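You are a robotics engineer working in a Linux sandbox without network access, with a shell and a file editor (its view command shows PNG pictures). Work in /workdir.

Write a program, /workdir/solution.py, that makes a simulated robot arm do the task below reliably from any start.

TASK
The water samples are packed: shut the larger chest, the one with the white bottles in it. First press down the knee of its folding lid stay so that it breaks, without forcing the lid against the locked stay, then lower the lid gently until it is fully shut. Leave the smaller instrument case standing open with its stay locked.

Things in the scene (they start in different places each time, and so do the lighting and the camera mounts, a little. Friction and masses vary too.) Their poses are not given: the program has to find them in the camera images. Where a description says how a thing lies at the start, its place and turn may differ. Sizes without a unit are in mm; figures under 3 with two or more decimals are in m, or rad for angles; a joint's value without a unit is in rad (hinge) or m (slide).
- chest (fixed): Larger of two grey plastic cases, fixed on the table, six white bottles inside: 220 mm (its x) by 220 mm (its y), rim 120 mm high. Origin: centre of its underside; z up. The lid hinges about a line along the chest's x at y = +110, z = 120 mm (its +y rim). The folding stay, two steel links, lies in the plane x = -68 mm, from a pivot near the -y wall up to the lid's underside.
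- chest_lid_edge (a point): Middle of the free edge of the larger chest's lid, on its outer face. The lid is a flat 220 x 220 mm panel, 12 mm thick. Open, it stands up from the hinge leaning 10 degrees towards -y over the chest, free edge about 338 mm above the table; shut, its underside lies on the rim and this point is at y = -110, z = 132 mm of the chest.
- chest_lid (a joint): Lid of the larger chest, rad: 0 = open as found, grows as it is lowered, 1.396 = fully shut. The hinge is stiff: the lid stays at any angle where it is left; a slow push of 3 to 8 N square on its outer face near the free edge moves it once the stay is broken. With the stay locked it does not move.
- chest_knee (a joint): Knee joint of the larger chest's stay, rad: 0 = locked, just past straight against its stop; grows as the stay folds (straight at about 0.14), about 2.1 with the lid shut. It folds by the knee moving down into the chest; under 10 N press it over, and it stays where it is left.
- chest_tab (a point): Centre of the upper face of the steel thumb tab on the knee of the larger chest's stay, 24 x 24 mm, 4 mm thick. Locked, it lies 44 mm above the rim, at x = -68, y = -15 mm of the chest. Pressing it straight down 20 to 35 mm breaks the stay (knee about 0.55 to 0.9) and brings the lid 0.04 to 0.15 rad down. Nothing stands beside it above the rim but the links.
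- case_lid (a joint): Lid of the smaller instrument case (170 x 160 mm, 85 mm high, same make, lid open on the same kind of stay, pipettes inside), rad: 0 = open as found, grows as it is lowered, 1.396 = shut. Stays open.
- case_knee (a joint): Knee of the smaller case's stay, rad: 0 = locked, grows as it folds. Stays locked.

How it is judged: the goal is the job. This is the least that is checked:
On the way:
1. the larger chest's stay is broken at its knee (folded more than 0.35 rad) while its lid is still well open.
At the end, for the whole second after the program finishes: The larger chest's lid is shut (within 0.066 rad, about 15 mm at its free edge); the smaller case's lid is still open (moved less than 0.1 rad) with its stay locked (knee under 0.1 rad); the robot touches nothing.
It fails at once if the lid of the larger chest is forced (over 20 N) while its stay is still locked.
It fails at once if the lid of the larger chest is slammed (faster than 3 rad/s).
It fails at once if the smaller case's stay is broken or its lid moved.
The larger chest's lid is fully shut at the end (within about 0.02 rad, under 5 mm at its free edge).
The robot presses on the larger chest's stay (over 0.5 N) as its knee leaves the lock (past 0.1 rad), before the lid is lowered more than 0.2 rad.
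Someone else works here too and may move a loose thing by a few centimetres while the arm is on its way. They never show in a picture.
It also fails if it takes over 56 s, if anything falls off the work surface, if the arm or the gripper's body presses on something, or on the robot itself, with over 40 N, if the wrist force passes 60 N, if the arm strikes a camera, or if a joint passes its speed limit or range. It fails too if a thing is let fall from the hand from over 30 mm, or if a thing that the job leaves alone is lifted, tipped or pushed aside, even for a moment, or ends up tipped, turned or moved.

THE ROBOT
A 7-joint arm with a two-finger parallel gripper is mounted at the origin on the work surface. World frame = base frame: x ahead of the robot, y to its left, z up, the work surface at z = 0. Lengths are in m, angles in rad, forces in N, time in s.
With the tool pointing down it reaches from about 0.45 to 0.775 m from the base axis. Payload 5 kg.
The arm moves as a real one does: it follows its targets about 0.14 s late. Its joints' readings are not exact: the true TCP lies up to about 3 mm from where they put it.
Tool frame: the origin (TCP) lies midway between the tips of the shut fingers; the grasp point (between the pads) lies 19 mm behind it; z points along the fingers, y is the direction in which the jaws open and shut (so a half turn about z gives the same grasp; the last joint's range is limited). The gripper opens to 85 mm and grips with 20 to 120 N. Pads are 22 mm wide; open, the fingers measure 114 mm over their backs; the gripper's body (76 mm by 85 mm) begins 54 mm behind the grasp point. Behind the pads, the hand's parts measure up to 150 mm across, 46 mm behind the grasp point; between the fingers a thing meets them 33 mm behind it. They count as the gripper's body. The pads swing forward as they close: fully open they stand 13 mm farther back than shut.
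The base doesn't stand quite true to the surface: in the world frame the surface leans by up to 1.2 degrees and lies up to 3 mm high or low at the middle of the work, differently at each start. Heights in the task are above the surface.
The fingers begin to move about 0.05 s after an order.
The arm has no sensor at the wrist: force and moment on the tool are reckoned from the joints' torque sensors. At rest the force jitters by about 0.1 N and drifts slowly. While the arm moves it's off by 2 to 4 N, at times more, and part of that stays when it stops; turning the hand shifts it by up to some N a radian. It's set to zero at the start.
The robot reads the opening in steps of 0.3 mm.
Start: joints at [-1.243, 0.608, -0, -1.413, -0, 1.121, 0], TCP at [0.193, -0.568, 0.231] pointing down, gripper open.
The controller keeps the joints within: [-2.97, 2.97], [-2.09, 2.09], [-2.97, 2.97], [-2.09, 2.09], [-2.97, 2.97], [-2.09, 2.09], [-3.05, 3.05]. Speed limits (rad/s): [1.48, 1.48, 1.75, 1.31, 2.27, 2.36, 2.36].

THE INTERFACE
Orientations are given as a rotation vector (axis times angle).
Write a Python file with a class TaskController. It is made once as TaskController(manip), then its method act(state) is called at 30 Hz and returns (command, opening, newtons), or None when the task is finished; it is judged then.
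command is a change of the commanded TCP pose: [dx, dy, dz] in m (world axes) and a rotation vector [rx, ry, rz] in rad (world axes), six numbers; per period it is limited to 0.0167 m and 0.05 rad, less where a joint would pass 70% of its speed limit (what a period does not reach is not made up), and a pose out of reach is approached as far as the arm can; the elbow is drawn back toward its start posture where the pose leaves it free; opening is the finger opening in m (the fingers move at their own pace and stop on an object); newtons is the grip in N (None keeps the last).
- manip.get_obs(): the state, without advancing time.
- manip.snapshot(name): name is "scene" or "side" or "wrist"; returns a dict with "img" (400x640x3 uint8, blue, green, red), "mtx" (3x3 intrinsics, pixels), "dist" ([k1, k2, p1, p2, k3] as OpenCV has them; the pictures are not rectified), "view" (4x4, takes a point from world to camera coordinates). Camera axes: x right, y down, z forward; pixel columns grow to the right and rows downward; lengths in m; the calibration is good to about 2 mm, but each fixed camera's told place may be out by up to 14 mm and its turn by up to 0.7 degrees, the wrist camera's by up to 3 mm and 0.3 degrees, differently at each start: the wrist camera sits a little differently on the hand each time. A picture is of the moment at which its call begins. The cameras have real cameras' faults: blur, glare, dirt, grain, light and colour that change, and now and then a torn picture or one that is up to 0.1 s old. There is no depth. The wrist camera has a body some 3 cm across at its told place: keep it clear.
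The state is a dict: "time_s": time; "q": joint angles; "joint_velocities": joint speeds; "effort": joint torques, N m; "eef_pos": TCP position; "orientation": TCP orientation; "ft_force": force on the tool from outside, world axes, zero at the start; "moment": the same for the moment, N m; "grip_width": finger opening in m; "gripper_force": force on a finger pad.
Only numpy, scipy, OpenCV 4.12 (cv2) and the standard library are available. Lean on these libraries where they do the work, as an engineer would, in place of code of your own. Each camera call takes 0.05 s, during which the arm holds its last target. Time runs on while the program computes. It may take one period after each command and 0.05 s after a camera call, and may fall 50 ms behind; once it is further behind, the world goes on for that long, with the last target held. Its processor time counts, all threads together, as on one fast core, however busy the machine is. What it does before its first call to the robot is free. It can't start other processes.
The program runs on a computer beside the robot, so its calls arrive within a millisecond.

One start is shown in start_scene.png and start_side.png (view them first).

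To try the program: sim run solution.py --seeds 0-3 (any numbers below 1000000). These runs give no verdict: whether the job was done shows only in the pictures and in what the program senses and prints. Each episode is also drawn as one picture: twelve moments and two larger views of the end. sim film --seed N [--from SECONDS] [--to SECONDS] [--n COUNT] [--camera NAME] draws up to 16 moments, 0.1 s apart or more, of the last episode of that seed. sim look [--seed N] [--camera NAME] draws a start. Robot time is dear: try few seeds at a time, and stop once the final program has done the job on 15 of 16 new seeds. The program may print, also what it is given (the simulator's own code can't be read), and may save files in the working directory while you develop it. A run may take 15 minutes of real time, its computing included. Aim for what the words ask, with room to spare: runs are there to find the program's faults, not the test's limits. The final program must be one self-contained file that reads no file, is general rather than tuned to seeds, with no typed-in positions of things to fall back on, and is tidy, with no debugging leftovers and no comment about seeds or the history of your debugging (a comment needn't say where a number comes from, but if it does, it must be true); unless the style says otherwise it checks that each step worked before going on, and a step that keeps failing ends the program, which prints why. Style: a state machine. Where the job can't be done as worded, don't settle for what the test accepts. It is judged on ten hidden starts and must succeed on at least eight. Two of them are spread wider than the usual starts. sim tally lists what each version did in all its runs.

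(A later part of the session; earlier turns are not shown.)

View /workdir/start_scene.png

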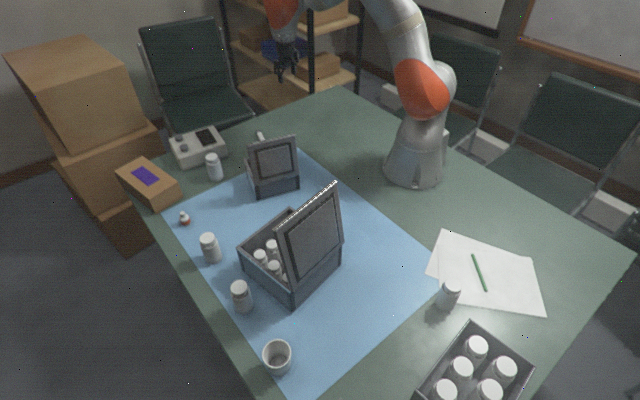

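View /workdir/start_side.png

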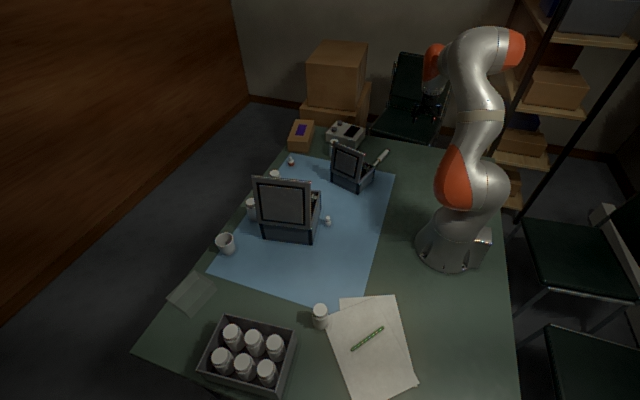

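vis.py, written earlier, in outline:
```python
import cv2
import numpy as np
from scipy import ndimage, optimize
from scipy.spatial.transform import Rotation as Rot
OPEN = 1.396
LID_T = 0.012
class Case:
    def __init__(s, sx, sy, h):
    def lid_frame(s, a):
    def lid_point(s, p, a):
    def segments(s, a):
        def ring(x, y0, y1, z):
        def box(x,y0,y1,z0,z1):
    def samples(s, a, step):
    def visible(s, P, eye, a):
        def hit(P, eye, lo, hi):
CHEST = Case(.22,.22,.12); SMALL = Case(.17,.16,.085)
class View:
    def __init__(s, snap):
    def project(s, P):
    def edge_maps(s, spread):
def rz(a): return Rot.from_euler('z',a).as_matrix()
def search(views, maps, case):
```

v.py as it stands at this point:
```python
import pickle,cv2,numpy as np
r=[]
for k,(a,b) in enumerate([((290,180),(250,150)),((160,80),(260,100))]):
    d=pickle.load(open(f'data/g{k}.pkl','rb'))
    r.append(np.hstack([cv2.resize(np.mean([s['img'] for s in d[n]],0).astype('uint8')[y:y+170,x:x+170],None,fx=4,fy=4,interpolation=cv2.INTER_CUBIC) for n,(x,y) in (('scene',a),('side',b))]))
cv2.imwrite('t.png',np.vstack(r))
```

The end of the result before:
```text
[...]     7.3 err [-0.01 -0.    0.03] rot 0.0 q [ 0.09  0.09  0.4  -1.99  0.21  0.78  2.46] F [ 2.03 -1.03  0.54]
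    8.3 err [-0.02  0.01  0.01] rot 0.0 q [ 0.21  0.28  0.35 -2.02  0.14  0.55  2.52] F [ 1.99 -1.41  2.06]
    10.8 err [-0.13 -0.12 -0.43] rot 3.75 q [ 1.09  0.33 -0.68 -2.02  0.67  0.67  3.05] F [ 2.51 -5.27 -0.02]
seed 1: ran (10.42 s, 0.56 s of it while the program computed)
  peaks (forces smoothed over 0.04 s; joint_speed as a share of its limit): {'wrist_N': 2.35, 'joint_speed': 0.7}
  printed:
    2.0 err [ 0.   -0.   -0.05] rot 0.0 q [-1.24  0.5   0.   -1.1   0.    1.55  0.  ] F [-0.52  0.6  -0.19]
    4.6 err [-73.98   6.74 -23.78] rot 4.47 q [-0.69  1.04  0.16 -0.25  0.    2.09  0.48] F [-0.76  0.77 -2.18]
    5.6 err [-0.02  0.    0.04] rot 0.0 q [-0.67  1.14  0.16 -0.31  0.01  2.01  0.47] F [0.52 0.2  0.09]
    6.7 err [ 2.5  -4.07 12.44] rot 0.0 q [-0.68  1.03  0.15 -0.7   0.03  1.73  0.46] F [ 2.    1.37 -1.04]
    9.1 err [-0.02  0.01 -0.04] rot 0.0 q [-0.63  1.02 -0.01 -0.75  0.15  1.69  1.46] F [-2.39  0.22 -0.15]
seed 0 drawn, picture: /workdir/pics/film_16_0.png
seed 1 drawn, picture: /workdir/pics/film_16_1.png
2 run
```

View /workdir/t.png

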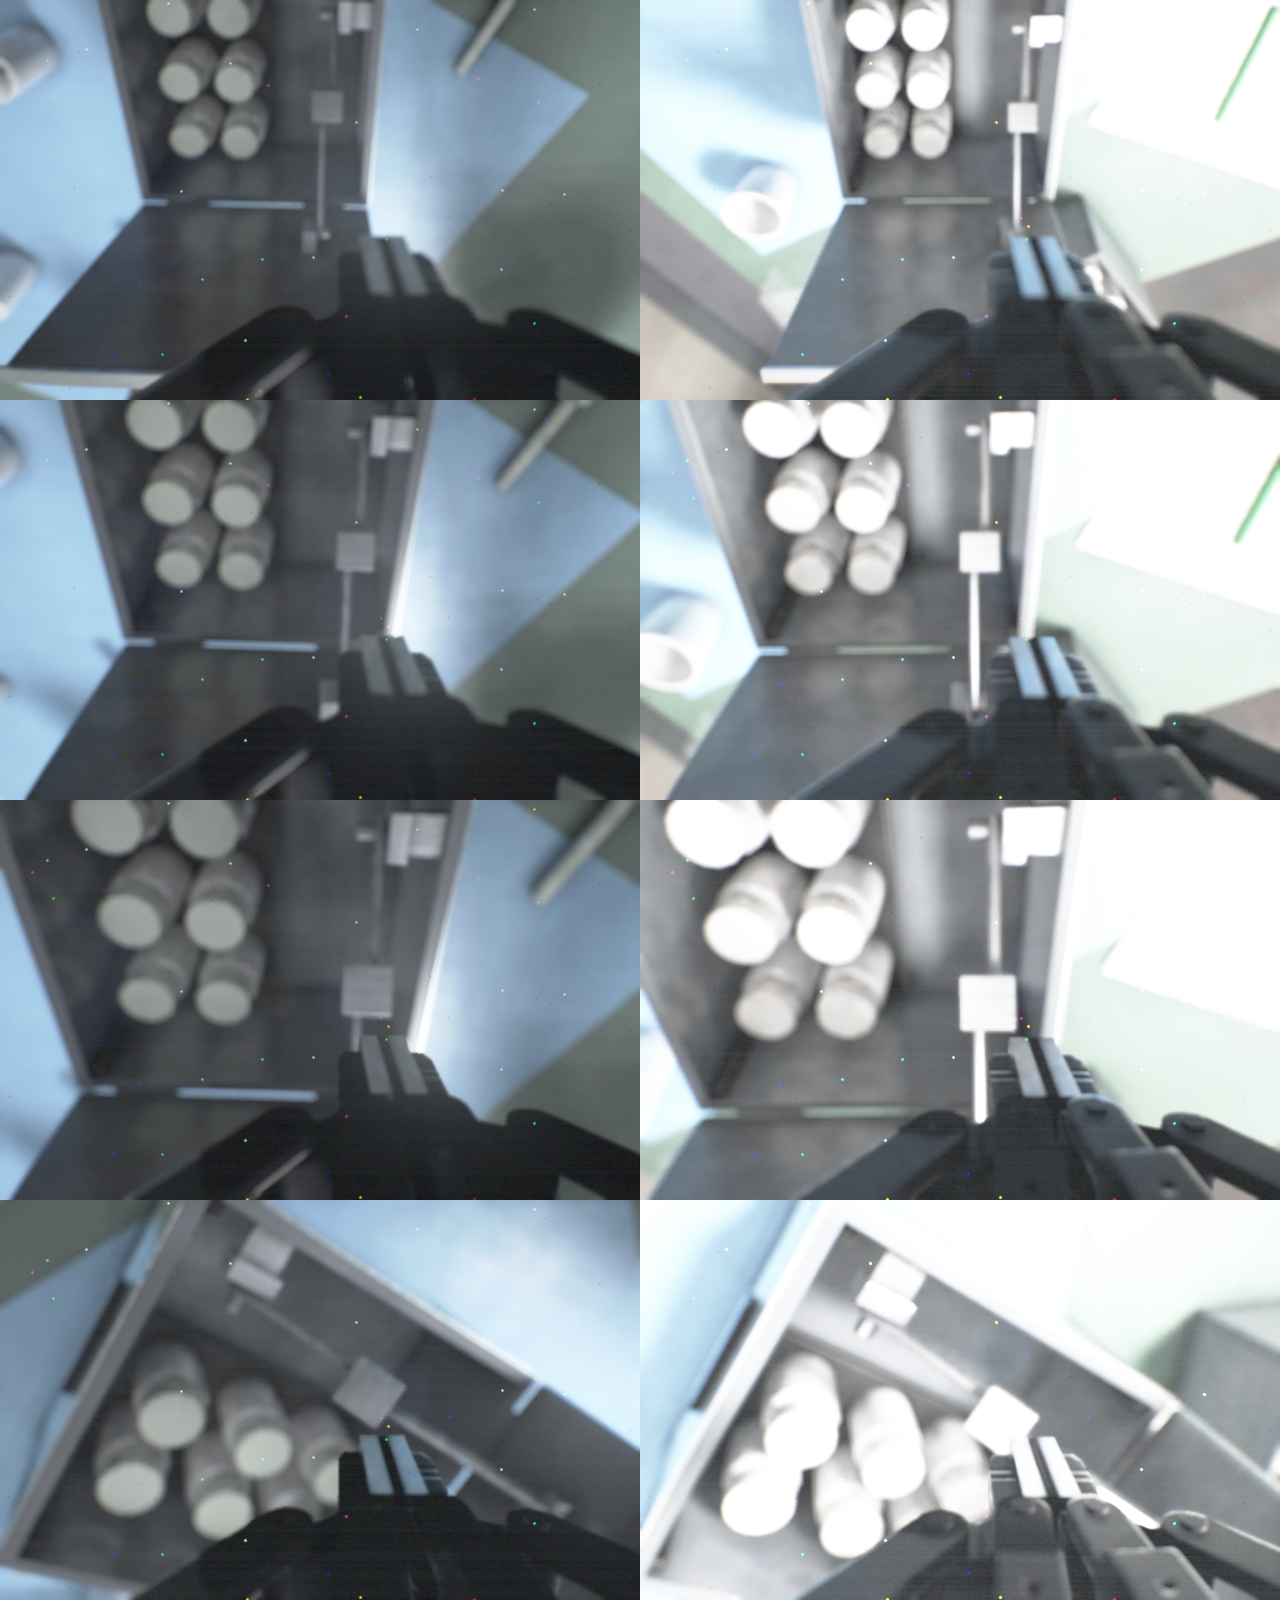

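```bash
cd /workdir; cat > t2.py <<'E'
from vis import *
import pickle
np.set_printoptions(precision=1,suppress=True)
def tri(ws,pts):
    A=[];b=[]
    for i,u in pts.items():
        s=ws[i][0];K=np.array(s['mtx']);T=np.linalg.inv(s['view'])
        n=cv2.undistortPoints(np.array([[u]],float),K,np.array(s['dist']))[0,0]
        d=T[:3,:3]@np.r_[n,1];d/=np.linalg.norm(d);Q=np.eye(3)-np.outer(d,d);A.append(Q);b.append(Q@T[:3,3])
    A=np.vstack(A);b=np.concatenate(b);p=np.linalg.lstsq(A,b)[0];return p,np.abs(A@p-b).max()*1e3
for k in (0,1):
    d=pickle.load(open(f'data/e{k}.pkl','rb'));x,y,a=d['c'];o=np.array([x,y,0]);C=rz(a)
    for s,st in d['w'][:1]:
        T=np.linalg.inv(s['view']);R=Rot.from_rotvec(st['orientation']).as_matrix()
        print('cam in tool',R.T@(T[:3,3]-st['eef_pos'])*1e3,(R.T@T[:3,:3]).round(3).tolist(),s['mtx'],s['dist'])
    if k==0: F=dict(tab={0:(327,106),1:(355,151),2:(367,191),3:(369,191)},piv={0:(334,16),1:(364,33),2:(376,34),3:(243,99)},up={0:(322,236),3:(556,309)},
      c1={2:(343,165),3:(333,194)},c2={2:(393,167),3:(360,153)},c3={2:(391,217),3:(406,186)},c4={2:(341,214),3:(380,228)})
    else: F=dict(tab={0:(382,117),1:(339,151),2:(348,203),3:(361,220)},piv={0:(387,30),1:(344,31),2:(354,32),3:(232,122)},c1={2:(320,175),3:(324,222)},c2={2:(376,175),3:(353,184)},c3={2:(376,231),3:(399,217)})
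    for n,p in F.items():
        q,e=tri(d['w'],p);print(n,C.T@(q-o)*1e3,round(e,1))
    ims=[]
    for s,st in d['w']:
        v=View(s);im=v.img.copy();draw(v,CHEST,C,o,img=im);ims.append(im)
E
python3 t2.py
```

View /workdir/pics/film_16_0.png

```text
cam in tool [  70.4  -22.  -142.9] [[-0.001, -0.961, -0.277], [1.0, -0.0, -0.002], [0.002, -0.277, 0.961]] [[492.    0.  319.6]
 [  0.  492.  169. ]
 [  0.    0.    1. ]] [ 0.2 -0.2  0.   0.   0. ]
tab [-67.6 -10.4 159.7] 2.2
piv [-72.7 -68.9 117.7] 2.0
up [-60.2  96.3 188.2] 1.1
c1 [-57.1 -22.1 152.9] 2.1
c2 [-80.1 -23.1 155.9] 2.2
c3 [-78.9  -4.1 170. ] 1.6
c4 [-55.8  -1.5 166.2] 0.9
cam in tool [  70.4  -22.  -142.8] [[-0.001, -0.961, -0.277], [1.0, -0.0, -0.002], [0.002, -0.277, 0.961]] [[492.    0.  319.6]
 [  0.  492.  169. ]
 [  0.    0.    1. ]] [ 0.2 -0.2  0.   0.   0. ]
tab [-57.4 -14.5 168.3] 0.5
piv [-59.9 -75.2 132.8] 0.7
c1 [-45.9 -23.7 159.9] 0.4
c2 [-69.2 -27.3 165.5] 0.1
c3 [-69.3  -7.9 178.6] 0.2
```

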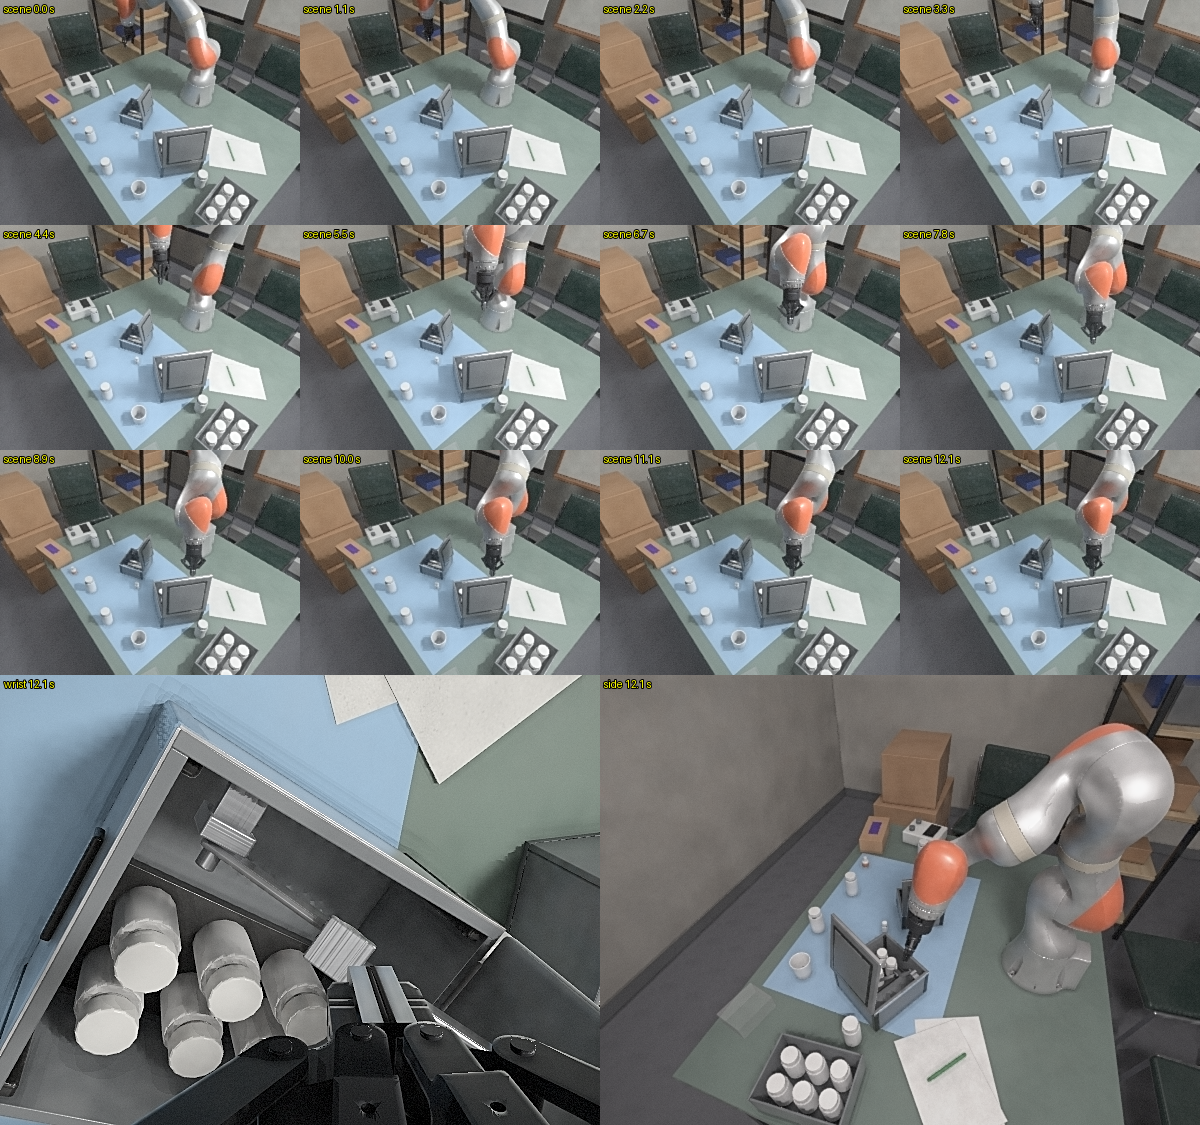

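```bash
cd /workdir; cat > solution.py <<'E'
"""Shut the larger chest: break its stay at the knee, then lower the lid.

The two cases are found by matching wire-frame models to the edges in the fixed
cameras' pictures; the wrist camera then refines the chest's pose. All work is
done with the tips of the shut fingers, in hand postures chosen for reach and
for clearance from both cases.

States: SURVEY -> INSPECT -> AIM -> PRESS -> CHECK_STAY -> LOWER -> CHECK_LID
-> DONE. A step whose check fails is tried again; one that keeps failing ends
in FAILED, which prints why.
"""
from collections import Counter, namedtuple
from itertools import product

import cv2
import numpy as np
from scipy import ndimage, optimize
from scipy.spatial.transform import Rotation

RATE = 30
HOLD = np.zeros(6)
UP = np.array([0.0, 0.0, 1.0])
GRIP_N = 60
MAX_TRIES = 3
TIME_LIMIT = 53.0

# The cases, in their own frames. A lid's "opening" is its angle above the rim.
OPEN = 1.396
LID_THICKNESS = 0.012
WALL = 0.008
TAB = np.array([-0.068, -0.015, 0.164])
TAB_HALF = 0.012
TAB_SLOPE = np.radians(33)
STAY_PIVOT = np.array([-0.068, -0.075, 0.115])

# The work.
TRAVEL_HEIGHT = 0.42
HOVER = 0.06             # fingertips above the tab for the close look
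PRESS_DEPTH = 0.030
BROKEN_DROP = 0.04       # least fall of the lid that shows a broken stay
PUSH_RADIUS = 0.195      # from the hinge to where the fingertips push the lid
PRESS_LIMIT_N = 22.0
PUSH_LIMIT_N = 15.0
SEAT_N = 8.0             # rise in force that shows the lid lying on the rim

# The arm.
SHOULDER_Z, UPPER_ARM, FOREARM, WRIST_TO_TCP = 0.36, 0.42, 0.40, 0.299
JOINT_RANGE = np.array([2.97, 2.09, 2.97, 2.09, 2.97, 2.09, 3.05])
JOINT_SPEED = np.array([1.48, 1.48, 1.75, 1.31, 2.27, 2.36, 2.36])

# The shut hand, in the tool frame; spheres are x, y, z, radius.
TIP_CORNERS = np.array(list(product((-0.011, 0.011), (-0.0075, 0.0075), (0.0,))))
HAND_SPHERES = np.array([
    [0, 0.030, -0.065, 0.024], [0, -0.030, -0.065, 0.024],
    [0, 0.042, -0.095, 0.025], [0, -0.042, -0.095, 0.025],
    [0, 0, -0.105, 0.046], [0, 0, -0.140, 0.048], [0, 0, -0.180, 0.055],
    [0, 0, -0.220, 0.060], [0, 0, -0.270, 0.080], [0, 0, -0.310, 0.085],
    [0.070, -0.022, -0.143, 0.025]])
HAND_OUTLINE = [([-0.014, -0.019, -0.05], [0.014, 0.019, 0.003]),
                ([-0.020, -0.070, -0.10], [0.020, 0.070, -0.040])]


class StepFailed(Exception):
    """A step went wrong in a way that trying again will not mend."""


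# ---------------------------------------------------------------- geometry

def turn(axis, angle):
    return Rotation.from_euler(axis, angle).as_matrix()


class Pose(namedtuple("Pose", "rot pos")):
    """A rigid transform from a local frame to its parent."""

    def apply(self, points):
        return np.asarray(points) @ self.rot.T + self.pos

    def local(self, points):
        return (np.asarray(points) - self.pos) @ self.rot

    def compose(self, other):
        return Pose(self.rot @ other.rot, self.apply(other.pos))

    def step_to(self, other):
        """Shift and rotation vector, in world axes, that lead to `other`."""
        spin = Rotation.from_matrix(other.rot @ self.rot.T).as_rotvec()
        return np.r_[other.pos - self.pos, spin]

    def stepped(self, step):
        return Pose(Rotation.from_rotvec(step[3:]).as_matrix() @ self.rot, self.pos + step[:3])


def line(start, end, count=10):
    """Rotations and positions along the straight move between two poses."""
    steps = np.outer(np.linspace(0, 1, count), start.step_to(end))
    return Rotation.from_rotvec(steps[:, 3:]).as_matrix() @ start.rot, start.pos + steps[:, :3]


class Box(namedtuple("Box", "pose low high")):
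    def distance(self, points):
        p = self.pose.local(points)
        return np.linalg.norm(p - np.clip(p, self.low, self.high), axis=-1)

    def hides(self, points, eye):
        """Which points lie behind the box as seen from `eye`; its near edges do not."""
        p = self.pose.local(points)
        ray = self.pose.local(eye) - p + 1e-12
        a = (np.add(self.low, 0.001) - p) / ray
        b = (np.subtract(self.high, 0.001) - p) / ray
        return np.maximum(np.minimum(a, b).max(1), 0) < np.maximum(a, b).min(1)


def rectangle(x, y0, y1, z):
    """The four sides, as pairs of end points, of a level rectangle."""
    corners = np.array([[-x, y0, z], [x, y0, z], [x, y1, z], [-x, y1, z]])
    return np.stack([corners, np.roll(corners, -1, 0)], 1)


def sample(segments, spacing):
    """Points and unit directions spread along line segments."""
    points, directions = [], []
    for a, b in segments:
        length = np.linalg.norm(b - a)
        count = max(round(length / spacing), 1)
        points.append(a + np.outer((np.arange(count) + 0.5) / count, b - a))
        directions.append(np.tile((b - a) / length, (count, 1)))
    return np.concatenate(points), np.concatenate(directions)


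class Case(namedtuple("Case", "width depth height")):
    """The shape of a case whose lid hinges on its +y rim."""

    def lid(self, opening):
        return Pose(turn("x", -opening), np.array([0, self.depth / 2, self.height]))

    def boxes(self, pose, opening=OPEN):
        x, y = self.width / 2, self.depth / 2
        return [Box(pose, [-x, -y, -0.01], [x, y, self.height]),
                Box(pose.compose(self.lid(opening)), [-x, -2 * y, 0], [x, 0, LID_THICKNESS])]

    def lid_edges(self, opening):
        faces = [rectangle(self.width / 2, -self.depth, 0, z) for z in (0, LID_THICKNESS)]
        return self.lid(opening).apply(np.concatenate(faces))

    def outline(self, spacing):
        x, y = self.width / 2, self.depth / 2
        foot, rim = rectangle(x, -y, y, 0), rectangle(x, -y, y, self.height)
        posts = np.stack([foot[:, 0], rim[:, 0]], 1)
        return sample(np.concatenate([foot, rim, posts, self.lid_edges(OPEN)]), spacing)


CHEST = Case(0.220, 0.220, 0.120)
SMALL_CASE = Case(0.170, 0.160, 0.085)


def tab_edges():
    face = rectangle(TAB_HALF, -TAB_HALF, TAB_HALF, 0) * [1, 1, 0]
    return sample(Pose(turn("x", TAB_SLOPE), TAB).apply(face), 0.003)


def chest_close_up():
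    """What the wrist camera can make out: rim, lid and tab."""
    half = CHEST.width / 2
    rims = [rectangle(r, -r, r, CHEST.height) for r in (half, half - WALL)]
    shell = sample(np.concatenate(rims + [CHEST.lid_edges(OPEN)]), 0.012)
    return tuple(np.concatenate(pair) for pair in zip(shell, tab_edges()))


# ------------------------------------------------------------------ vision

class View:
    """An undistorted picture with its projection and its edges."""
    BINS = 8

    def __init__(self, snapshots, blur, blockers=()):
        shot = snapshots[-1]
        matrix, view = np.asarray(shot["mtx"]), np.asarray(shot["view"])
        image = np.median([s["img"] for s in snapshots], axis=0).astype(np.uint8)
        image = cv2.medianBlur(image, 3)
        self.size = np.array(image.shape[1::-1])
        maps = cv2.initUndistortRectifyMap(matrix, np.asarray(shot["dist"]), None, matrix,
                                           image.shape[1::-1], cv2.CV_32FC1)
        self.image = cv2.remap(image, *maps, cv2.INTER_LINEAR, borderMode=cv2.BORDER_REPLICATE)
        self.eye = np.linalg.inv(view)[:3, 3]
        self.projection = matrix @ view[:3]
        self.blockers = list(blockers)
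        smooth = cv2.GaussianBlur(np.log(self.image.astype(np.float32) + 20), (0, 0), blur)
        self.gradient = [cv2.Sobel(smooth, -1, *d, scale=blur / 8) for d in ((1, 0), (0, 1))]
        self.edges = self._edge_maps()

    def _edge_maps(self):
        """For each of BINS directions, how much of an edge runs that way (0 to 1)."""
        gx, gy = self.gradient
        xx, xy, yy = (np.einsum("ijk,ijk->ij", a, b) for a, b in ((gx, gx), (gx, gy), (gy, gy)))
        maps = []
        for angle in np.arange(self.BINS) * np.pi / self.BINS:
            c, s = float(np.cos(angle)), float(np.sin(angle))
            along = np.abs(c * c * xx + 2 * c * s * xy + s * s * yy)
            strength = np.sqrt(np.abs(xx + yy - along)) - 2 * np.sqrt(along)
            maps.append(cv2.GaussianBlur(np.clip(strength / 0.064, 0, 1), (0, 0), 1.0))
        return np.array(maps)

    def spread_edges(self, pixels):
        """Edge maps that forgive a miss of so many pixels and discount clutter."""
        kernel = cv2.getStructuringElement(cv2.MORPH_ELLIPSE, (2 * pixels + 1,) * 2)
        maps = np.array([cv2.dilate(m, kernel) for m in self.edges])
        maps[:, [0, -1]] = 0
        maps[:, :, [0, -1]] = 0
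        return maps - 0.5 * maps.mean(0)

    def project(self, points):
        h = points @ self.projection[:, :3].T + self.projection[:, 3]
        return h[..., :2] / np.maximum(h[..., 2:], 1e-3)

    def visible(self, model, pose, boxes):
        """Those of a model's points that are in the picture and not hidden."""
        points = pose.apply(model[0])
        pixels = self.project(points)
        seen = ((pixels > 4) & (pixels < self.size - 5)).all(1)
        for box in boxes + self.blockers:
            seen &= ~box.hides(points, self.eye)
        return model[0][seen], model[1][seen]

    def trace(self, model, pose):
        """Pixels and unit image directions of a model's points."""
        pixels = self.project(pose.apply(model[0]))
        along = self.project(pose.apply(model[0] + 0.002 * model[1])) - pixels
        return pixels, along / (np.linalg.norm(along, axis=1, keepdims=True) + 1e-9)

    def score(self, maps, model, pose, shifts=np.zeros(3)):
        """Mean edge support for the model at `pose`, for each shift of it."""
        if len(model[0]) == 0:
            return np.zeros(shifts.shape[:-1])
        along = self.trace(model, pose)[1]
        bins = np.round(np.arctan2(along[:, 1], along[:, 0]) / np.pi * self.BINS)
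        bins = bins.astype(np.int32) % self.BINS
        lens = self.projection[:, :3].T
        base = (pose.apply(model[0]) @ lens + self.projection[:, 3]).astype(np.float32)
        offset = (shifts @ lens).astype(np.float32)[..., None, :]
        scale = 1 / (offset[..., 2] + base[:, 2])
        width, height = self.size.tolist()
        col = np.clip((offset[..., 0] + base[:, 0]) * scale + 0.5, 0, width - 1).astype(np.int32)
        row = np.clip((offset[..., 1] + base[:, 1]) * scale + 0.5, 0, height - 1).astype(np.int32)
        return maps.ravel()[(bins * height + row) * width + col].mean(-1)

    def match(self, model, pose, reach):
        """For each model point, the nearby edge: its pixel, normal and weight."""
        pixels, along = self.trace(model, pose)
        normals = along[:, ::-1] * [-1, 1]
        offsets = np.arange(-2 * reach, 2 * reach + 0.1, 0.25)
        slope = 0
        for slide in (-2, 0, 2):
            probe = (pixels + slide * along)[:, None] + offsets[:, None] * normals[:, None]
            for gradient, part in zip(self.gradient, normals.T):
                values = cv2.remap(gradient, probe.astype(np.float32), None, cv2.INTER_CUBIC)
                slope = slope + values * part[:, None, None] / 3
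        strength = np.linalg.norm(slope, axis=2)
        peaks = strength == ndimage.maximum_filter1d(strength, 5, axis=1)
        peaks[:, [0, -1]] = False
        merit = peaks * strength / (strength + 0.05) * np.exp(-0.5 * (offsets / reach) ** 2)
        return pixels + offsets[merit.argmax(1), None] * normals, normals, merit.max(1)


def grid(*axes):
    return np.stack(np.meshgrid(*axes, indexing="ij"), -1)


def find_case(views, case, avoid=None):
    """Search the table within reach for a case, away from the pose `avoid`: pose and score."""
    places = grid(np.arange(0.30, 0.86, 0.012), np.arange(-0.54, 0.535, 0.012), [0.0])[:, :, 0]
    yaws = np.radians(np.arange(-180, 180, 6))
    model = case.outline(0.04)
    total = 0
    for view in views:
        maps = view.spread_edges(2)
        scores = []
        for yaw in yaws:
            strips = []
            for strip in np.array_split(places, 3, axis=1):
                pose = Pose(turn("z", yaw), strip.mean((0, 1)))
                seen = view.visible(model, pose, case.boxes(pose))
                strips.append(view.score(maps, seen, pose, strip - pose.pos))
            scores.append(np.hstack(strips))
        scores = np.array(scores)
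        # The cameras may disagree by a grid step or two.
        total = total + 0.9 * ndimage.maximum_filter(scores, (1, 3, 3)) + 0.1 * scores
    if avoid is not None:
        total[:, np.linalg.norm((places - avoid.pos)[..., :2], axis=-1) < 0.17] = 0
    k, i, j = np.unravel_index(total.argmax(), total.shape)
    return Pose(turn("z", yaws[k]), places[i, j]), total.max() / len(views)


def align(views, case, model, pose, span, pixels):
    """Search near `pose`, up to `span` to each side, for the best edge support."""
    steps = np.linspace(-span, span, 17)
    shifts = grid(steps, steps, steps[4:-4:2]).reshape(-1, 3)
    seen = [(v, v.spread_edges(pixels), v.visible(model, pose, case.boxes(pose))) for v in views]
    best, top = pose, -np.inf
    for yaw in np.linspace(-span, span, 7) / 0.3:
        turned = Pose(turn("z", yaw) @ pose.rot, pose.pos)
        scores = sum(view.score(maps, part, turned, shifts) for view, maps, part in seen)
        if scores.max() > top:
            best, top = Pose(turned.rot, turned.pos + shifts[scores.argmax()]), scores.max()
    return best


def refine(views, case, model, pose, reaches):
    """Fit the pose to the edges by least squares, the case standing nearly level at z = 0."""
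    for reach in reaches:
        parts = [view.visible(model, pose, case.boxes(pose)) for view in views]
        pairs = [(view, part[0], *view.match(part, pose, reach))
                 for view, part in zip(views, parts) if len(part[0])]

        def residuals(step):
            trial = pose.stepped(step)
            misses = [weight * ((view.project(trial.apply(points)) - pixels) * normals).sum(1)
                      for view, points, pixels, normals, weight in pairs]
            level = np.r_[trial.rot[:2, 2] / 0.01, trial.pos[2] / 0.008]
            return np.concatenate(misses + [level, step[:3] / 0.03, step[3:] / 0.1])

        fit = optimize.least_squares(residuals, np.zeros(6), loss="soft_l1", x_scale=0.01,
                                     f_scale=0.3 * reach, max_nfev=8)
        pose = pose.stepped(fit.x)
    return pose


def support(view, model, pose, tolerance=2.5):
    """The share of the chest model's visible points that have an edge close by."""
    part = view.visible(model, pose, CHEST.boxes(pose))
    if len(part[0]) == 0:
        return 0.0
    pixels, _, weight = view.match(part, pose, tolerance)
    miss = np.linalg.norm(pixels - view.trace(part, pose)[0], axis=1)
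    return float(np.mean((miss < tolerance) & (weight > 0.2)))


def lid_opening(views, poses):
    """The chest lid's opening that best fits the views, given the chest's pose in each."""
    openings = np.arange(-0.06, OPEN + 0.06, 0.01)
    maps = [view.spread_edges(0) for view in views]
    scores = np.zeros(len(openings))
    for k, opening in enumerate(openings):
        model = sample(CHEST.lid_edges(opening)[[0, 1, 3, 4, 5, 7]], 0.012)
        for view, edges, pose in zip(views, maps, poses):
            scores[k] += view.score(edges, view.visible(model, pose, CHEST.boxes(pose, opening)), pose)
    return openings[ndimage.gaussian_filter1d(scores, 1.0).argmax()]


# ---------------------------------------------------------------- planning

def joint_angles(rots, positions):
    """Inverse kinematics with the elbow up, and the wrist's distance from the shoulder."""
    wrist = positions - WRIST_TO_TCP * rots[:, :, 2] - SHOULDER_Z * UP
    reach = np.linalg.norm(wrist, axis=1)
    bend = np.arccos(np.clip((reach ** 2 - UPPER_ARM ** 2 - FOREARM ** 2)
                             / (2 * UPPER_ARM * FOREARM), -1, 1))
    base = np.arctan2(wrist[:, 1], wrist[:, 0])
    shoulder = (np.arccos(wrist[:, 2] / reach)
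                - np.arctan2(FOREARM * np.sin(bend), UPPER_ARM + FOREARM * np.cos(bend)))
    forearm = Rotation.from_euler("ZY", np.c_[base, shoulder + bend])
    hand = (forearm.inv() * Rotation.from_matrix(rots @ turn("z", np.pi))).as_euler("ZYZ")
    return np.c_[base, shoulder, 0 * base, -bend, hand], reach


def path_cost(rots, positions, obstacles):
    """Zero with room to spare; about one at a joint limit, full stretch or 10 mm of clearance."""
    joints, reach = joint_angles(rots, positions)
    margins = (JOINT_RANGE - np.abs(joints)).min(0) / [0.3, 0.2, 0.3, 0.15, 0.5, 0.15, 0.6]
    centres = positions[:, None] + HAND_SPHERES[:, :3] @ rots.transpose(0, 2, 1)
    clearance = min((box.distance(centres) - HAND_SPHERES[:, 3]).min() for box in obstacles)
    strain = np.r_[1 - margins, (reach.max() - 0.775) / 0.035, (0.035 - clearance) / 0.025]
    return np.sum(np.maximum(strain, 0) ** 2)


def postures(leans, sides, spins):
    """Tool rotations in the chest's frame, from angles in degrees; zero is straight down.

    The hand leans towards -y by `lean` and towards +x by `side`; `spin` turns it
    about the fingers from where the wrist camera is on the -y side.
    """
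    angles = np.array(list(product(leans, sides, spins)), float)
    down = np.array([[0, -1, 0], [-1, 0, 0], [0, 0, -1.0]])
    tilts = Rotation.from_euler("xy", angles[:, :2], degrees=True).as_matrix()
    return zip(angles, tilts @ down @ turn("z", np.radians(angles[:, 2])))


def choose(options, what):
    """The cheapest workable plan of (awkwardness, cost function, plan), least awkward first."""
    best, least = None, np.inf
    for awkwardness, cost, plan in sorted(options, key=lambda option: option[0]):
        if awkwardness >= least:
            break
        strain = cost(plan)
        if strain < 1 and awkwardness + strain < least:
            best, least = plan, awkwardness + strain
    if best is None:
        raise StepFailed(f"no hand posture is in reach and clear of the cases to {what}")
    return best


def touching(rot, point, normal):
    """The tool pose whose fingertips rest, about `point`, on a plane with this normal."""
    return Pose(rot, point - normal * (TIP_CORNERS @ rot.T @ normal).min())


def on_tab(chest, rot, depth):
    """The tool pose on the tab when that has swung `depth` down about the stay's pivot."""
    _, y, z = TAB - STAY_PIVOT
    swing = np.arcsin((z - depth) / np.hypot(y, z)) - np.arctan2(z, y)
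    face = turn("x", TAB_SLOPE + swing)
    point = STAY_PIVOT + turn("x", swing) @ (TAB - STAY_PIVOT) - 0.002 * face[:, 1]
    return touching(rot, chest.apply(point), chest.rot @ face[:, 2])


def over_tab(chest, rot):
    return Pose(rot, on_tab(chest, rot, 0).pos + HOVER * chest.rot @ turn("x", 0.3) @ UP)


def on_lid(chest, rot, across, opening):
    """The tool pose on the lid's outer face, `across` from its middle, near the free edge."""
    lid = chest.compose(CHEST.lid(opening))
    return touching(rot, lid.apply([across, -PUSH_RADIUS, LID_THICKNESS]), lid.rot[:, 2])


def overhead(pose):
    return Pose(pose.rot, np.r_[pose.pos[:2], TRAVEL_HEIGHT - 0.03])


def plan_look(start, chest, obstacles):
    """A pose above the chest from which the wrist camera sees its rim."""
    options = []
    for (lean, side, spin), rot in postures((-10, 0, 10), (-20, -10, 0, 10), range(-60, 91, 30)):
        place = np.array([-0.02, -0.03, CHEST.height]) - rot[:, 2] / -rot[2, 2] * 0.30
        options.append(((lean ** 2 + side ** 2) / 4000 + (spin / 200) ** 2,
                        lambda pose: path_cost(*line(start, pose, 16), obstacles),
                        chest.compose(Pose(rot, place))))
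    return choose(options, "look into the chest")


def plan_press(start, chest, small_case):
    """The tool rotation with which to press the tab."""
    obstacles = CHEST.boxes(chest, OPEN - 0.17) + SMALL_CASE.boxes(small_case)

    def cost(rot):
        hover = over_tab(chest, rot)
        legs = line(start, hover), line(hover, on_tab(chest, rot, PRESS_DEPTH + 0.003), 4)
        return path_cost(*map(np.concatenate, zip(*legs)), obstacles)

    options = [(((lean - 20) ** 2 + side ** 2) / 2500 + (spin / 200) ** 2, cost, chest.rot @ rot)
               for (lean, side, spin), rot in
               postures(range(5, 31, 5), range(-30, 31, 10), range(-90, 91, 30))]
    return choose(options, "press the tab")


def plan_push(start, chest, small_case, opening):
    """The tool rotation and the place across the lid with which to lower it."""
    others = SMALL_CASE.boxes(small_case)

    def cost(plan):
        behind = on_lid(chest, *plan, opening + 0.12)
        arc = [on_lid(chest, *plan, a).pos for a in np.linspace(opening + 0.12, 0, 8)]
        legs = line(start, overhead(behind)), (np.tile(plan[0], (8, 1, 1)), np.array(arc))
        contact = on_lid(chest, *plan, opening)
        lid_gap = CHEST.boxes(chest, opening)[1].distance(contact.apply(HAND_SPHERES[:, :3]))
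        cramped = max(0.0, 0.02 - (lid_gap - HAND_SPHERES[:, 3]).min()) / 0.015
        return path_cost(*map(np.concatenate, zip(*legs)), others) + cramped ** 2

    options = [(((lean + 10) ** 2 + side ** 2) / 2500 + (spin / 200) ** 2 + (across / 0.2) ** 2,
                cost, (chest.rot @ rot, across))
               for (lean, side, spin), rot in
               postures((-20, -10, 0, 8), range(-30, 21, 10), range(-60, 91, 30))
               for across in (-0.07, 0.0, 0.07)]
    return choose(options, "lower the lid")


# ------------------------------------------------------------ state machine

class TaskController:
    """Each state is a generator that yields arm commands and returns the next state's name."""

    def __init__(self, manip):
        self.manip = manip
        self.obs = None
        self.tries = Counter()
        self.chest = self.small_case = None
        self.chest_in_fixed = []     # the chest's pose as each fixed camera has it
        self.look_pose = self.look_view = self.press_rot = None
        self.press_depth = PRESS_DEPTH
        self.opening = OPEN
        self.seated = False
        self.states = {"SURVEY": self.survey, "INSPECT": self.inspect, "AIM": self.aim,
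                       "PRESS": self.press, "CHECK_STAY": self.check_stay,
                       "LOWER": self.lower, "CHECK_LID": self.check_lid}
        self.state = "SURVEY"
        self.running = self.survey()

    def act(self, state):
        self.obs = state
        while self.state in self.states:
            try:
                if state["time_s"] > TIME_LIMIT:
                    raise StepFailed("out of time")
                return next(self.running), 0.0, GRIP_N
            except StopIteration as finished:
                self.state = finished.value
                if self.state in self.states:
                    self.running = self.states[self.state]()
            except StepFailed as failure:
                print(f"FAILED in {self.state}: {failure}")
                self.state = "FAILED"
        return None

    def retry(self, state, why):
        self.tries[self.state] += 1
        if self.tries[self.state] >= MAX_TRIES:
            raise StepFailed(f"{why} ({MAX_TRIES} tries)")
        print(f"{self.state}: {why}; trying {state} again")
        return state

    # States

    def survey(self):
        """Find both cases with the fixed cameras."""
        yield HOLD
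        views = self.fixed_views()
        chest, chest_score = find_case(views, CHEST)
        self.small_case, small_score = find_case(views, SMALL_CASE, avoid=chest)
        if chest_score < 0.45 or small_score < 0.35:
            return self.retry("SURVEY", "the cases were not found in the pictures")
        model = CHEST.outline(0.012)
        self.chest_in_fixed = [
            refine([view], CHEST, model, align([view], CHEST, model, chest, 0.024, 1), (2, 1.5, 1))
            for view in views]
        self.chest = Pose(chest.rot, np.mean([p.pos for p in self.chest_in_fixed], axis=0))
        yield HOLD
        here = self.tool()
        yield from self.move(Pose(here.rot, np.r_[here.pos[:2], TRAVEL_HEIGHT]))
        return "INSPECT"

    def inspect(self):
        """Refine the chest's pose from above with the wrist camera."""
        obstacles = CHEST.boxes(self.chest) + SMALL_CASE.boxes(self.small_case)
        self.look_pose = plan_look(self.tool(), self.chest, obstacles)
        yield from self.move(self.look_pose)
        view = yield from self.wrist_view()
        model = chest_close_up()
        chest = align([view], CHEST, model, self.chest, 0.024, 2)
        chest = refine([view], CHEST, model, chest, (3, 2, 1.5))
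        if support(view, model, chest) < 0.45:
            return self.retry("INSPECT", "the wrist camera does not confirm the chest")
        self.chest, self.look_view = chest, view
        return "AIM"

    def aim(self):
        """Hover over the tab and fit the chest's pose to both wrist views."""
        self.press_rot = plan_press(self.look_pose, self.chest, self.small_case)
        yield from self.move(over_tab(self.chest, self.press_rot), speed=0.22)
        view = yield from self.wrist_view()
        views, model = [self.look_view, view], chest_close_up()
        chest = align(views, CHEST, model, self.chest, 0.010, 1)
        chest = refine(views, CHEST, model, chest, (4, 3, 2))
        if support(view, tab_edges(), chest, 5) < 0.4:
            yield from self.move(self.look_pose, speed=0.22)
            return self.retry("INSPECT", "the tab is not where the chest's pose puts it")
        self.chest = chest
        return "PRESS"

    def press(self):
        """Swing the tab down about the stay's pivot, then withdraw the way the hand came."""
        hover = over_tab(self.chest, self.press_rot)
        ready = on_tab(self.chest, self.press_rot, -0.008)
        yield from self.move(ready, speed=0.10)
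        depths = np.arange(-0.008, self.press_depth, 0.015 / RATE)
        yield from self.follow([on_tab(self.chest, self.press_rot, d) for d in depths], PRESS_LIMIT_N)
        yield from self.settle()
        yield from self.move(hover, speed=0.12, guarded=False)
        yield from self.move(self.look_pose, speed=0.22)
        return "CHECK_STAY"

    def check_stay(self):
        """The lid comes down a little only if the stay has broken."""
        wrist = yield from self.wrist_view()
        self.opening = lid_opening(self.fixed_views() + [wrist], self.chest_in_fixed + [self.chest])
        if BROKEN_DROP <= OPEN - self.opening < 0.35:
            return "LOWER"
        state = self.retry("PRESS", "the lid has not come down as it does when the stay breaks")
        self.press_depth += 0.004
        yield from self.move(over_tab(self.chest, self.press_rot), speed=0.22)
        return state

    def lower(self):
        """Push the lid round its hinge, and slowly at the end until it seats on the rim."""
        plan = plan_push(self.tool(), self.chest, self.small_case, self.opening)
        start = self.opening + 0.12
        behind = on_lid(self.chest, *plan, start)
        yield from self.move(overhead(behind))
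        yield from self.move(behind, speed=0.15)

        def arc(*stages):
            return [on_lid(self.chest, *plan, opening) for first, last, speed in stages
                    for opening in np.arange(first, last, -speed / RATE)]

        moving = max(self.opening - 0.08, 0.07)
        self.seated = False
        if (yield from self.follow(arc((start, moving, 0.10), (moving, 0.07, 0.28)), PUSH_LIMIT_N)):
            self.seated = not (yield from self.follow(arc((0.07, -0.08, 0.04)), SEAT_N))
        yield from self.settle()
        here = self.tool()
        hinge = self.chest.local(here.pos) - CHEST.lid(0).pos
        outward = self.chest.rot @ [0, hinge[2], -hinge[1]] / np.hypot(*hinge[1:])
        clear = Pose(here.rot, here.pos + 0.03 * outward)
        yield from self.move(clear, speed=0.10, guarded=False)
        yield from self.move(overhead(clear), speed=0.25)
        return "CHECK_LID"

    def check_lid(self):
        """The lid must have been felt to seat and be seen to lie flat."""
        wrist = yield from self.wrist_view()
        self.opening = lid_opening(self.fixed_views() + [wrist], self.chest_in_fixed + [self.chest])
        if self.seated and self.opening < 0.035:
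            print("DONE: the chest is shut")
            return "DONE"
        return self.retry("LOWER", f"the lid is not shut (seen {self.opening:.2f} rad open)")

    # Sensing

    def tool(self):
        return Pose(Rotation.from_rotvec(self.obs["orientation"]).as_matrix(),
                    np.array(self.obs["eef_pos"]))

    def force(self):
        return np.array(self.obs["ft_force"])

    def snapshots(self, camera):
        """Three pictures, so that their median drops a torn one."""
        return [self.manip.snapshot(camera) for _ in range(3)]

    def fixed_views(self):
        return [View(self.snapshots(camera), blur=0.8) for camera in ("scene", "side")]

    def wrist_view(self):
        for _ in range(3):           # a picture may be 0.1 s old
            yield HOLD
        hand = [Box(self.tool(), low, high) for low, high in HAND_OUTLINE]
        return View(self.snapshots("wrist"), blur=1.3, blockers=hand)

    # Motion

    def settle(self):
        """Hold until the arm has caught up with its target."""
        for tick in range(RATE):
            yield HOLD
            if tick >= 6 and np.abs(self.obs["joint_velocities"]).max() < 0.01:
                return

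    def follow(self, poses, limit=np.inf):
        """Send one pose a period; give up, returning False, if the force changes by `limit`."""
        rest = self.force()
        for before, after in zip(poses, poses[1:]):
            yield before.step_to(after)
            if np.linalg.norm(self.force() - rest) > limit:
                return False
        return True

    def move(self, goal, speed=0.35, guarded=True):
        """Move in a straight line with smooth ends, making up what the arm falls short."""
        for _ in range(MAX_TRIES):
            start = self.tool()
            step = start.step_to(goal)
            joints = np.unwrap(joint_angles(*line(start, goal, 11))[0], axis=0)
            joint_time = (10 * np.abs(np.diff(joints, axis=0)) / (0.65 * JOINT_SPEED)).max()
            seconds = np.pi / 2 * max(np.linalg.norm(step[:3]) / speed, np.linalg.norm(step[3:]),
                                      min(joint_time, 2.5), 0.25)
            shares = (1 - np.cos(np.linspace(0, np.pi, int(seconds * RATE) + 2))) / 2
            poses = [start.stepped(share * step) for share in shares]
            if not (yield from self.follow(poses, PUSH_LIMIT_N if guarded else np.inf)):
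                raise StepFailed("the hand met something on its way")
            yield from self.settle()
            miss = self.tool().step_to(goal)
            if np.linalg.norm(miss[:3]) < 0.0015 and np.linalg.norm(miss[3:]) < 0.02:
                return
        raise StepFailed("the arm cannot reach its goal")
E
cat > t3.py <<'E'
from solution import *
import pickle,time
np.set_printoptions(precision=3,suppress=True,linewidth=160)
def pp(p): return np.r_[p.pos*1e3,Rotation.from_matrix(p.rot).as_euler('xyz',degrees=True)].round(1)
def draw(v,model,pose,im,op=OPEN,col=(0,0,255)):
    for u in v.trace(v.visible(model,pose,CHEST.boxes(pose,op)),pose)[0]: cv2.circle(im,tuple(np.round(u).astype(int).tolist()),1,col,-1)
def hand(st): return [Box(Pose(Rotation.from_rotvec(st['orientation']).as_matrix(),st['eef_pos']),*h) for h in HAND_OUTLINE]
if __name__=='__main__':
  st=pickle.load(open('data/g0.pkl','rb'))['st']
  T=Pose(Rotation.from_rotvec(st['orientation']).as_matrix(),st['eef_pos'])
  print(joint_angles(T.rot[None],T.pos[None]),st['q'])
  for k in range(14):
    d=pickle.load(open(f'data/g{k}.pkl','rb'));t=time.process_time()
    vs=[View(d[n],.8) for n in('scene','side')]
    c,cs=find_case(vs,CHEST);s,ss=find_case(vs,SMALL_CASE,c);m=CHEST.outline(.012)
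    f=[refine([v],CHEST,m,align([v],CHEST,m,c,.024,1),(2,1.5,1)) for v in vs]
    print(k,'%.2f %.2f'%(cs,ss),pp(s)[[0,1,5]],pp(f[0]),pp(f[1]),'%.2f'%lid_opening(vs,f),round(time.process_time()-t,1))
  cols=[]
  for k in (0,1):
    d=pickle.load(open(f'data/e{k}.pkl','rb'));x,y,a=d['c'];c=Pose(turn('z',a),np.array([x,y,0]));m=chest_close_up()
    vs=[View([s],1.3,hand(st)) for s,st in d['w']]
    c1=refine(vs[:1],CHEST,m,align(vs[:1],CHEST,m,c,.024,2),(3,2,1.5))
    c2=refine(vs[::2],CHEST,m,align(vs[::2],CHEST,m,c1,.01,1),(4,3,2))
    print(pp(c1),pp(c2),c1.apply(TAB),c2.apply(TAB),support(vs[0],m,c1),support(vs[2],tab_edges(),c2,5))
    for v in vs: draw(v,m,c2,v.image)
    cols.append(np.vstack([v.image for v in vs]))
  cv2.imwrite('t.png',np.hstack(cols))
E
OMP_NUM_THREADS=1 python3 t3.py
```

View /workdir/t.png

```text
(array([[-1.243,  0.608, -0.   , -1.414,  0.   ,  1.12 ,  0.   ]]), array([0.624])) [-1.243  0.608  0.    -1.413  0.     1.121  0.   ]
0 0.65 0.67 [468. -96.  30.] [471.2 276.8 -15.6   0.3   0.2 -30.8] [492.4 286.3 -12.8  -0.2   0.5 -32.7] 1.40 1.3
1 0.62 0.64 [480. 144.  12.] [ 601.9 -286.7  -17.4    0.9   -0.2   31. ] [ 584.4 -319.6  -21.6    0.4    1.    21.8] 1.40 1.1
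2 0.67 0.56 [ 456. -120.  -18.] [486.7 134.7 -18.8   1.2   0.5 -38. ] [511.4 141.   -0.1   1.3   2.6 -38.9] 1.39 1.0
3 0.63 0.63 [552. 144.   0.] [ 479.7 -224.2  -10.     1.    -1.5  -13.8] [ 466.6 -221.9    0.6    0.1    0.6  -22. ] 1.40 1.0
4 0.63 0.60 [468. 336. -24.] [ 584.9 -264.6  -11.7    0.2    0.6   16.4] [ 583.7 -248.2   -7.7    1.4   -0.2   13.3] 1.45 1.0
5 0.59 0.62 [ 564. -144.  -18.] [636.5  92.5  -8.5   0.1   1.   -9.7] [652.2 101.7 -26.5   0.1   0.8  -8.5] 1.40 1.0
6 0.60 0.61 [576. 144.  -6.] [510.1 -93.8  -7.1   0.6  -0.2  -8.4] [ 532.8 -100.4  -16.     0.8   -0.    -8.5] 1.42 1.0
7 0.63 0.64 [ 552. -216.  -12.] [545.9  79.8 -13.    0.2   0.4  -6.9] [552.   65.1 -31.    0.3   0.1  -7.9] 1.38 1.0
8 0.64 0.64 [ 576. -288.  -18.] [536.4 255.1 -18.5  -0.5   0.1  22.4] [518.6 244.8 -15.1   0.3   0.9  18.3] 1.39 1.0
9 0.61 0.59 [600. 156.  -6.] [ 626.9 -133.7  -17.1    0.3   -0.2   32.6] [ 639.4 -124.3  -24.1    0.6    0.8   30.8] 1.42 1.0
10 0.67 0.64 [ 636. -192.   -6.] [512.5 153.1 -14.2   0.2  -0.1 -32.8] [540.4 162.2 -14.2  -0.5  -0.6 -33.9] 1.40 1.0
11 0.66 0.56 [ 588. -312.   -6.] [536.9 286.7  -8.6   0.6   0.9 -25. ] [540.2 292.4 -16.5   1.1   1.9 -24.5] 1.41 0.9
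12 0.62 0.64 [528. 252. -12.] [ 604.1 -288.6   -8.9    0.5    0.     4.9] [ 601.  -284.     0.2    0.4    0.9    3.2] 1.41 0.9
13 0.64 0.59 [468. 180.   0.] [ 538.1 -223.2   -9.8   -0.4    0.     8.1] [ 558.8 -227.   -10.5   -0.3   -0.9   11. ] 1.40 1.0
[ 591.8 -279.    -3.6    2.1    0.3   28.3] [ 591.1 -279.8   -2.6    2.1    0.5   28.4] [ 0.542 -0.329  0.16 ] [ 0.542 -0.33   0.161] 0.893491124260355 1.0
[497.4 284.7  -0.   -1.    0.  -29.7] [496.4 281.6   3.9  -1.   -0.  -29.3] [0.432 0.308 0.164] [0.431 0.304 0.168] 0.7454545454545455 1.0
```

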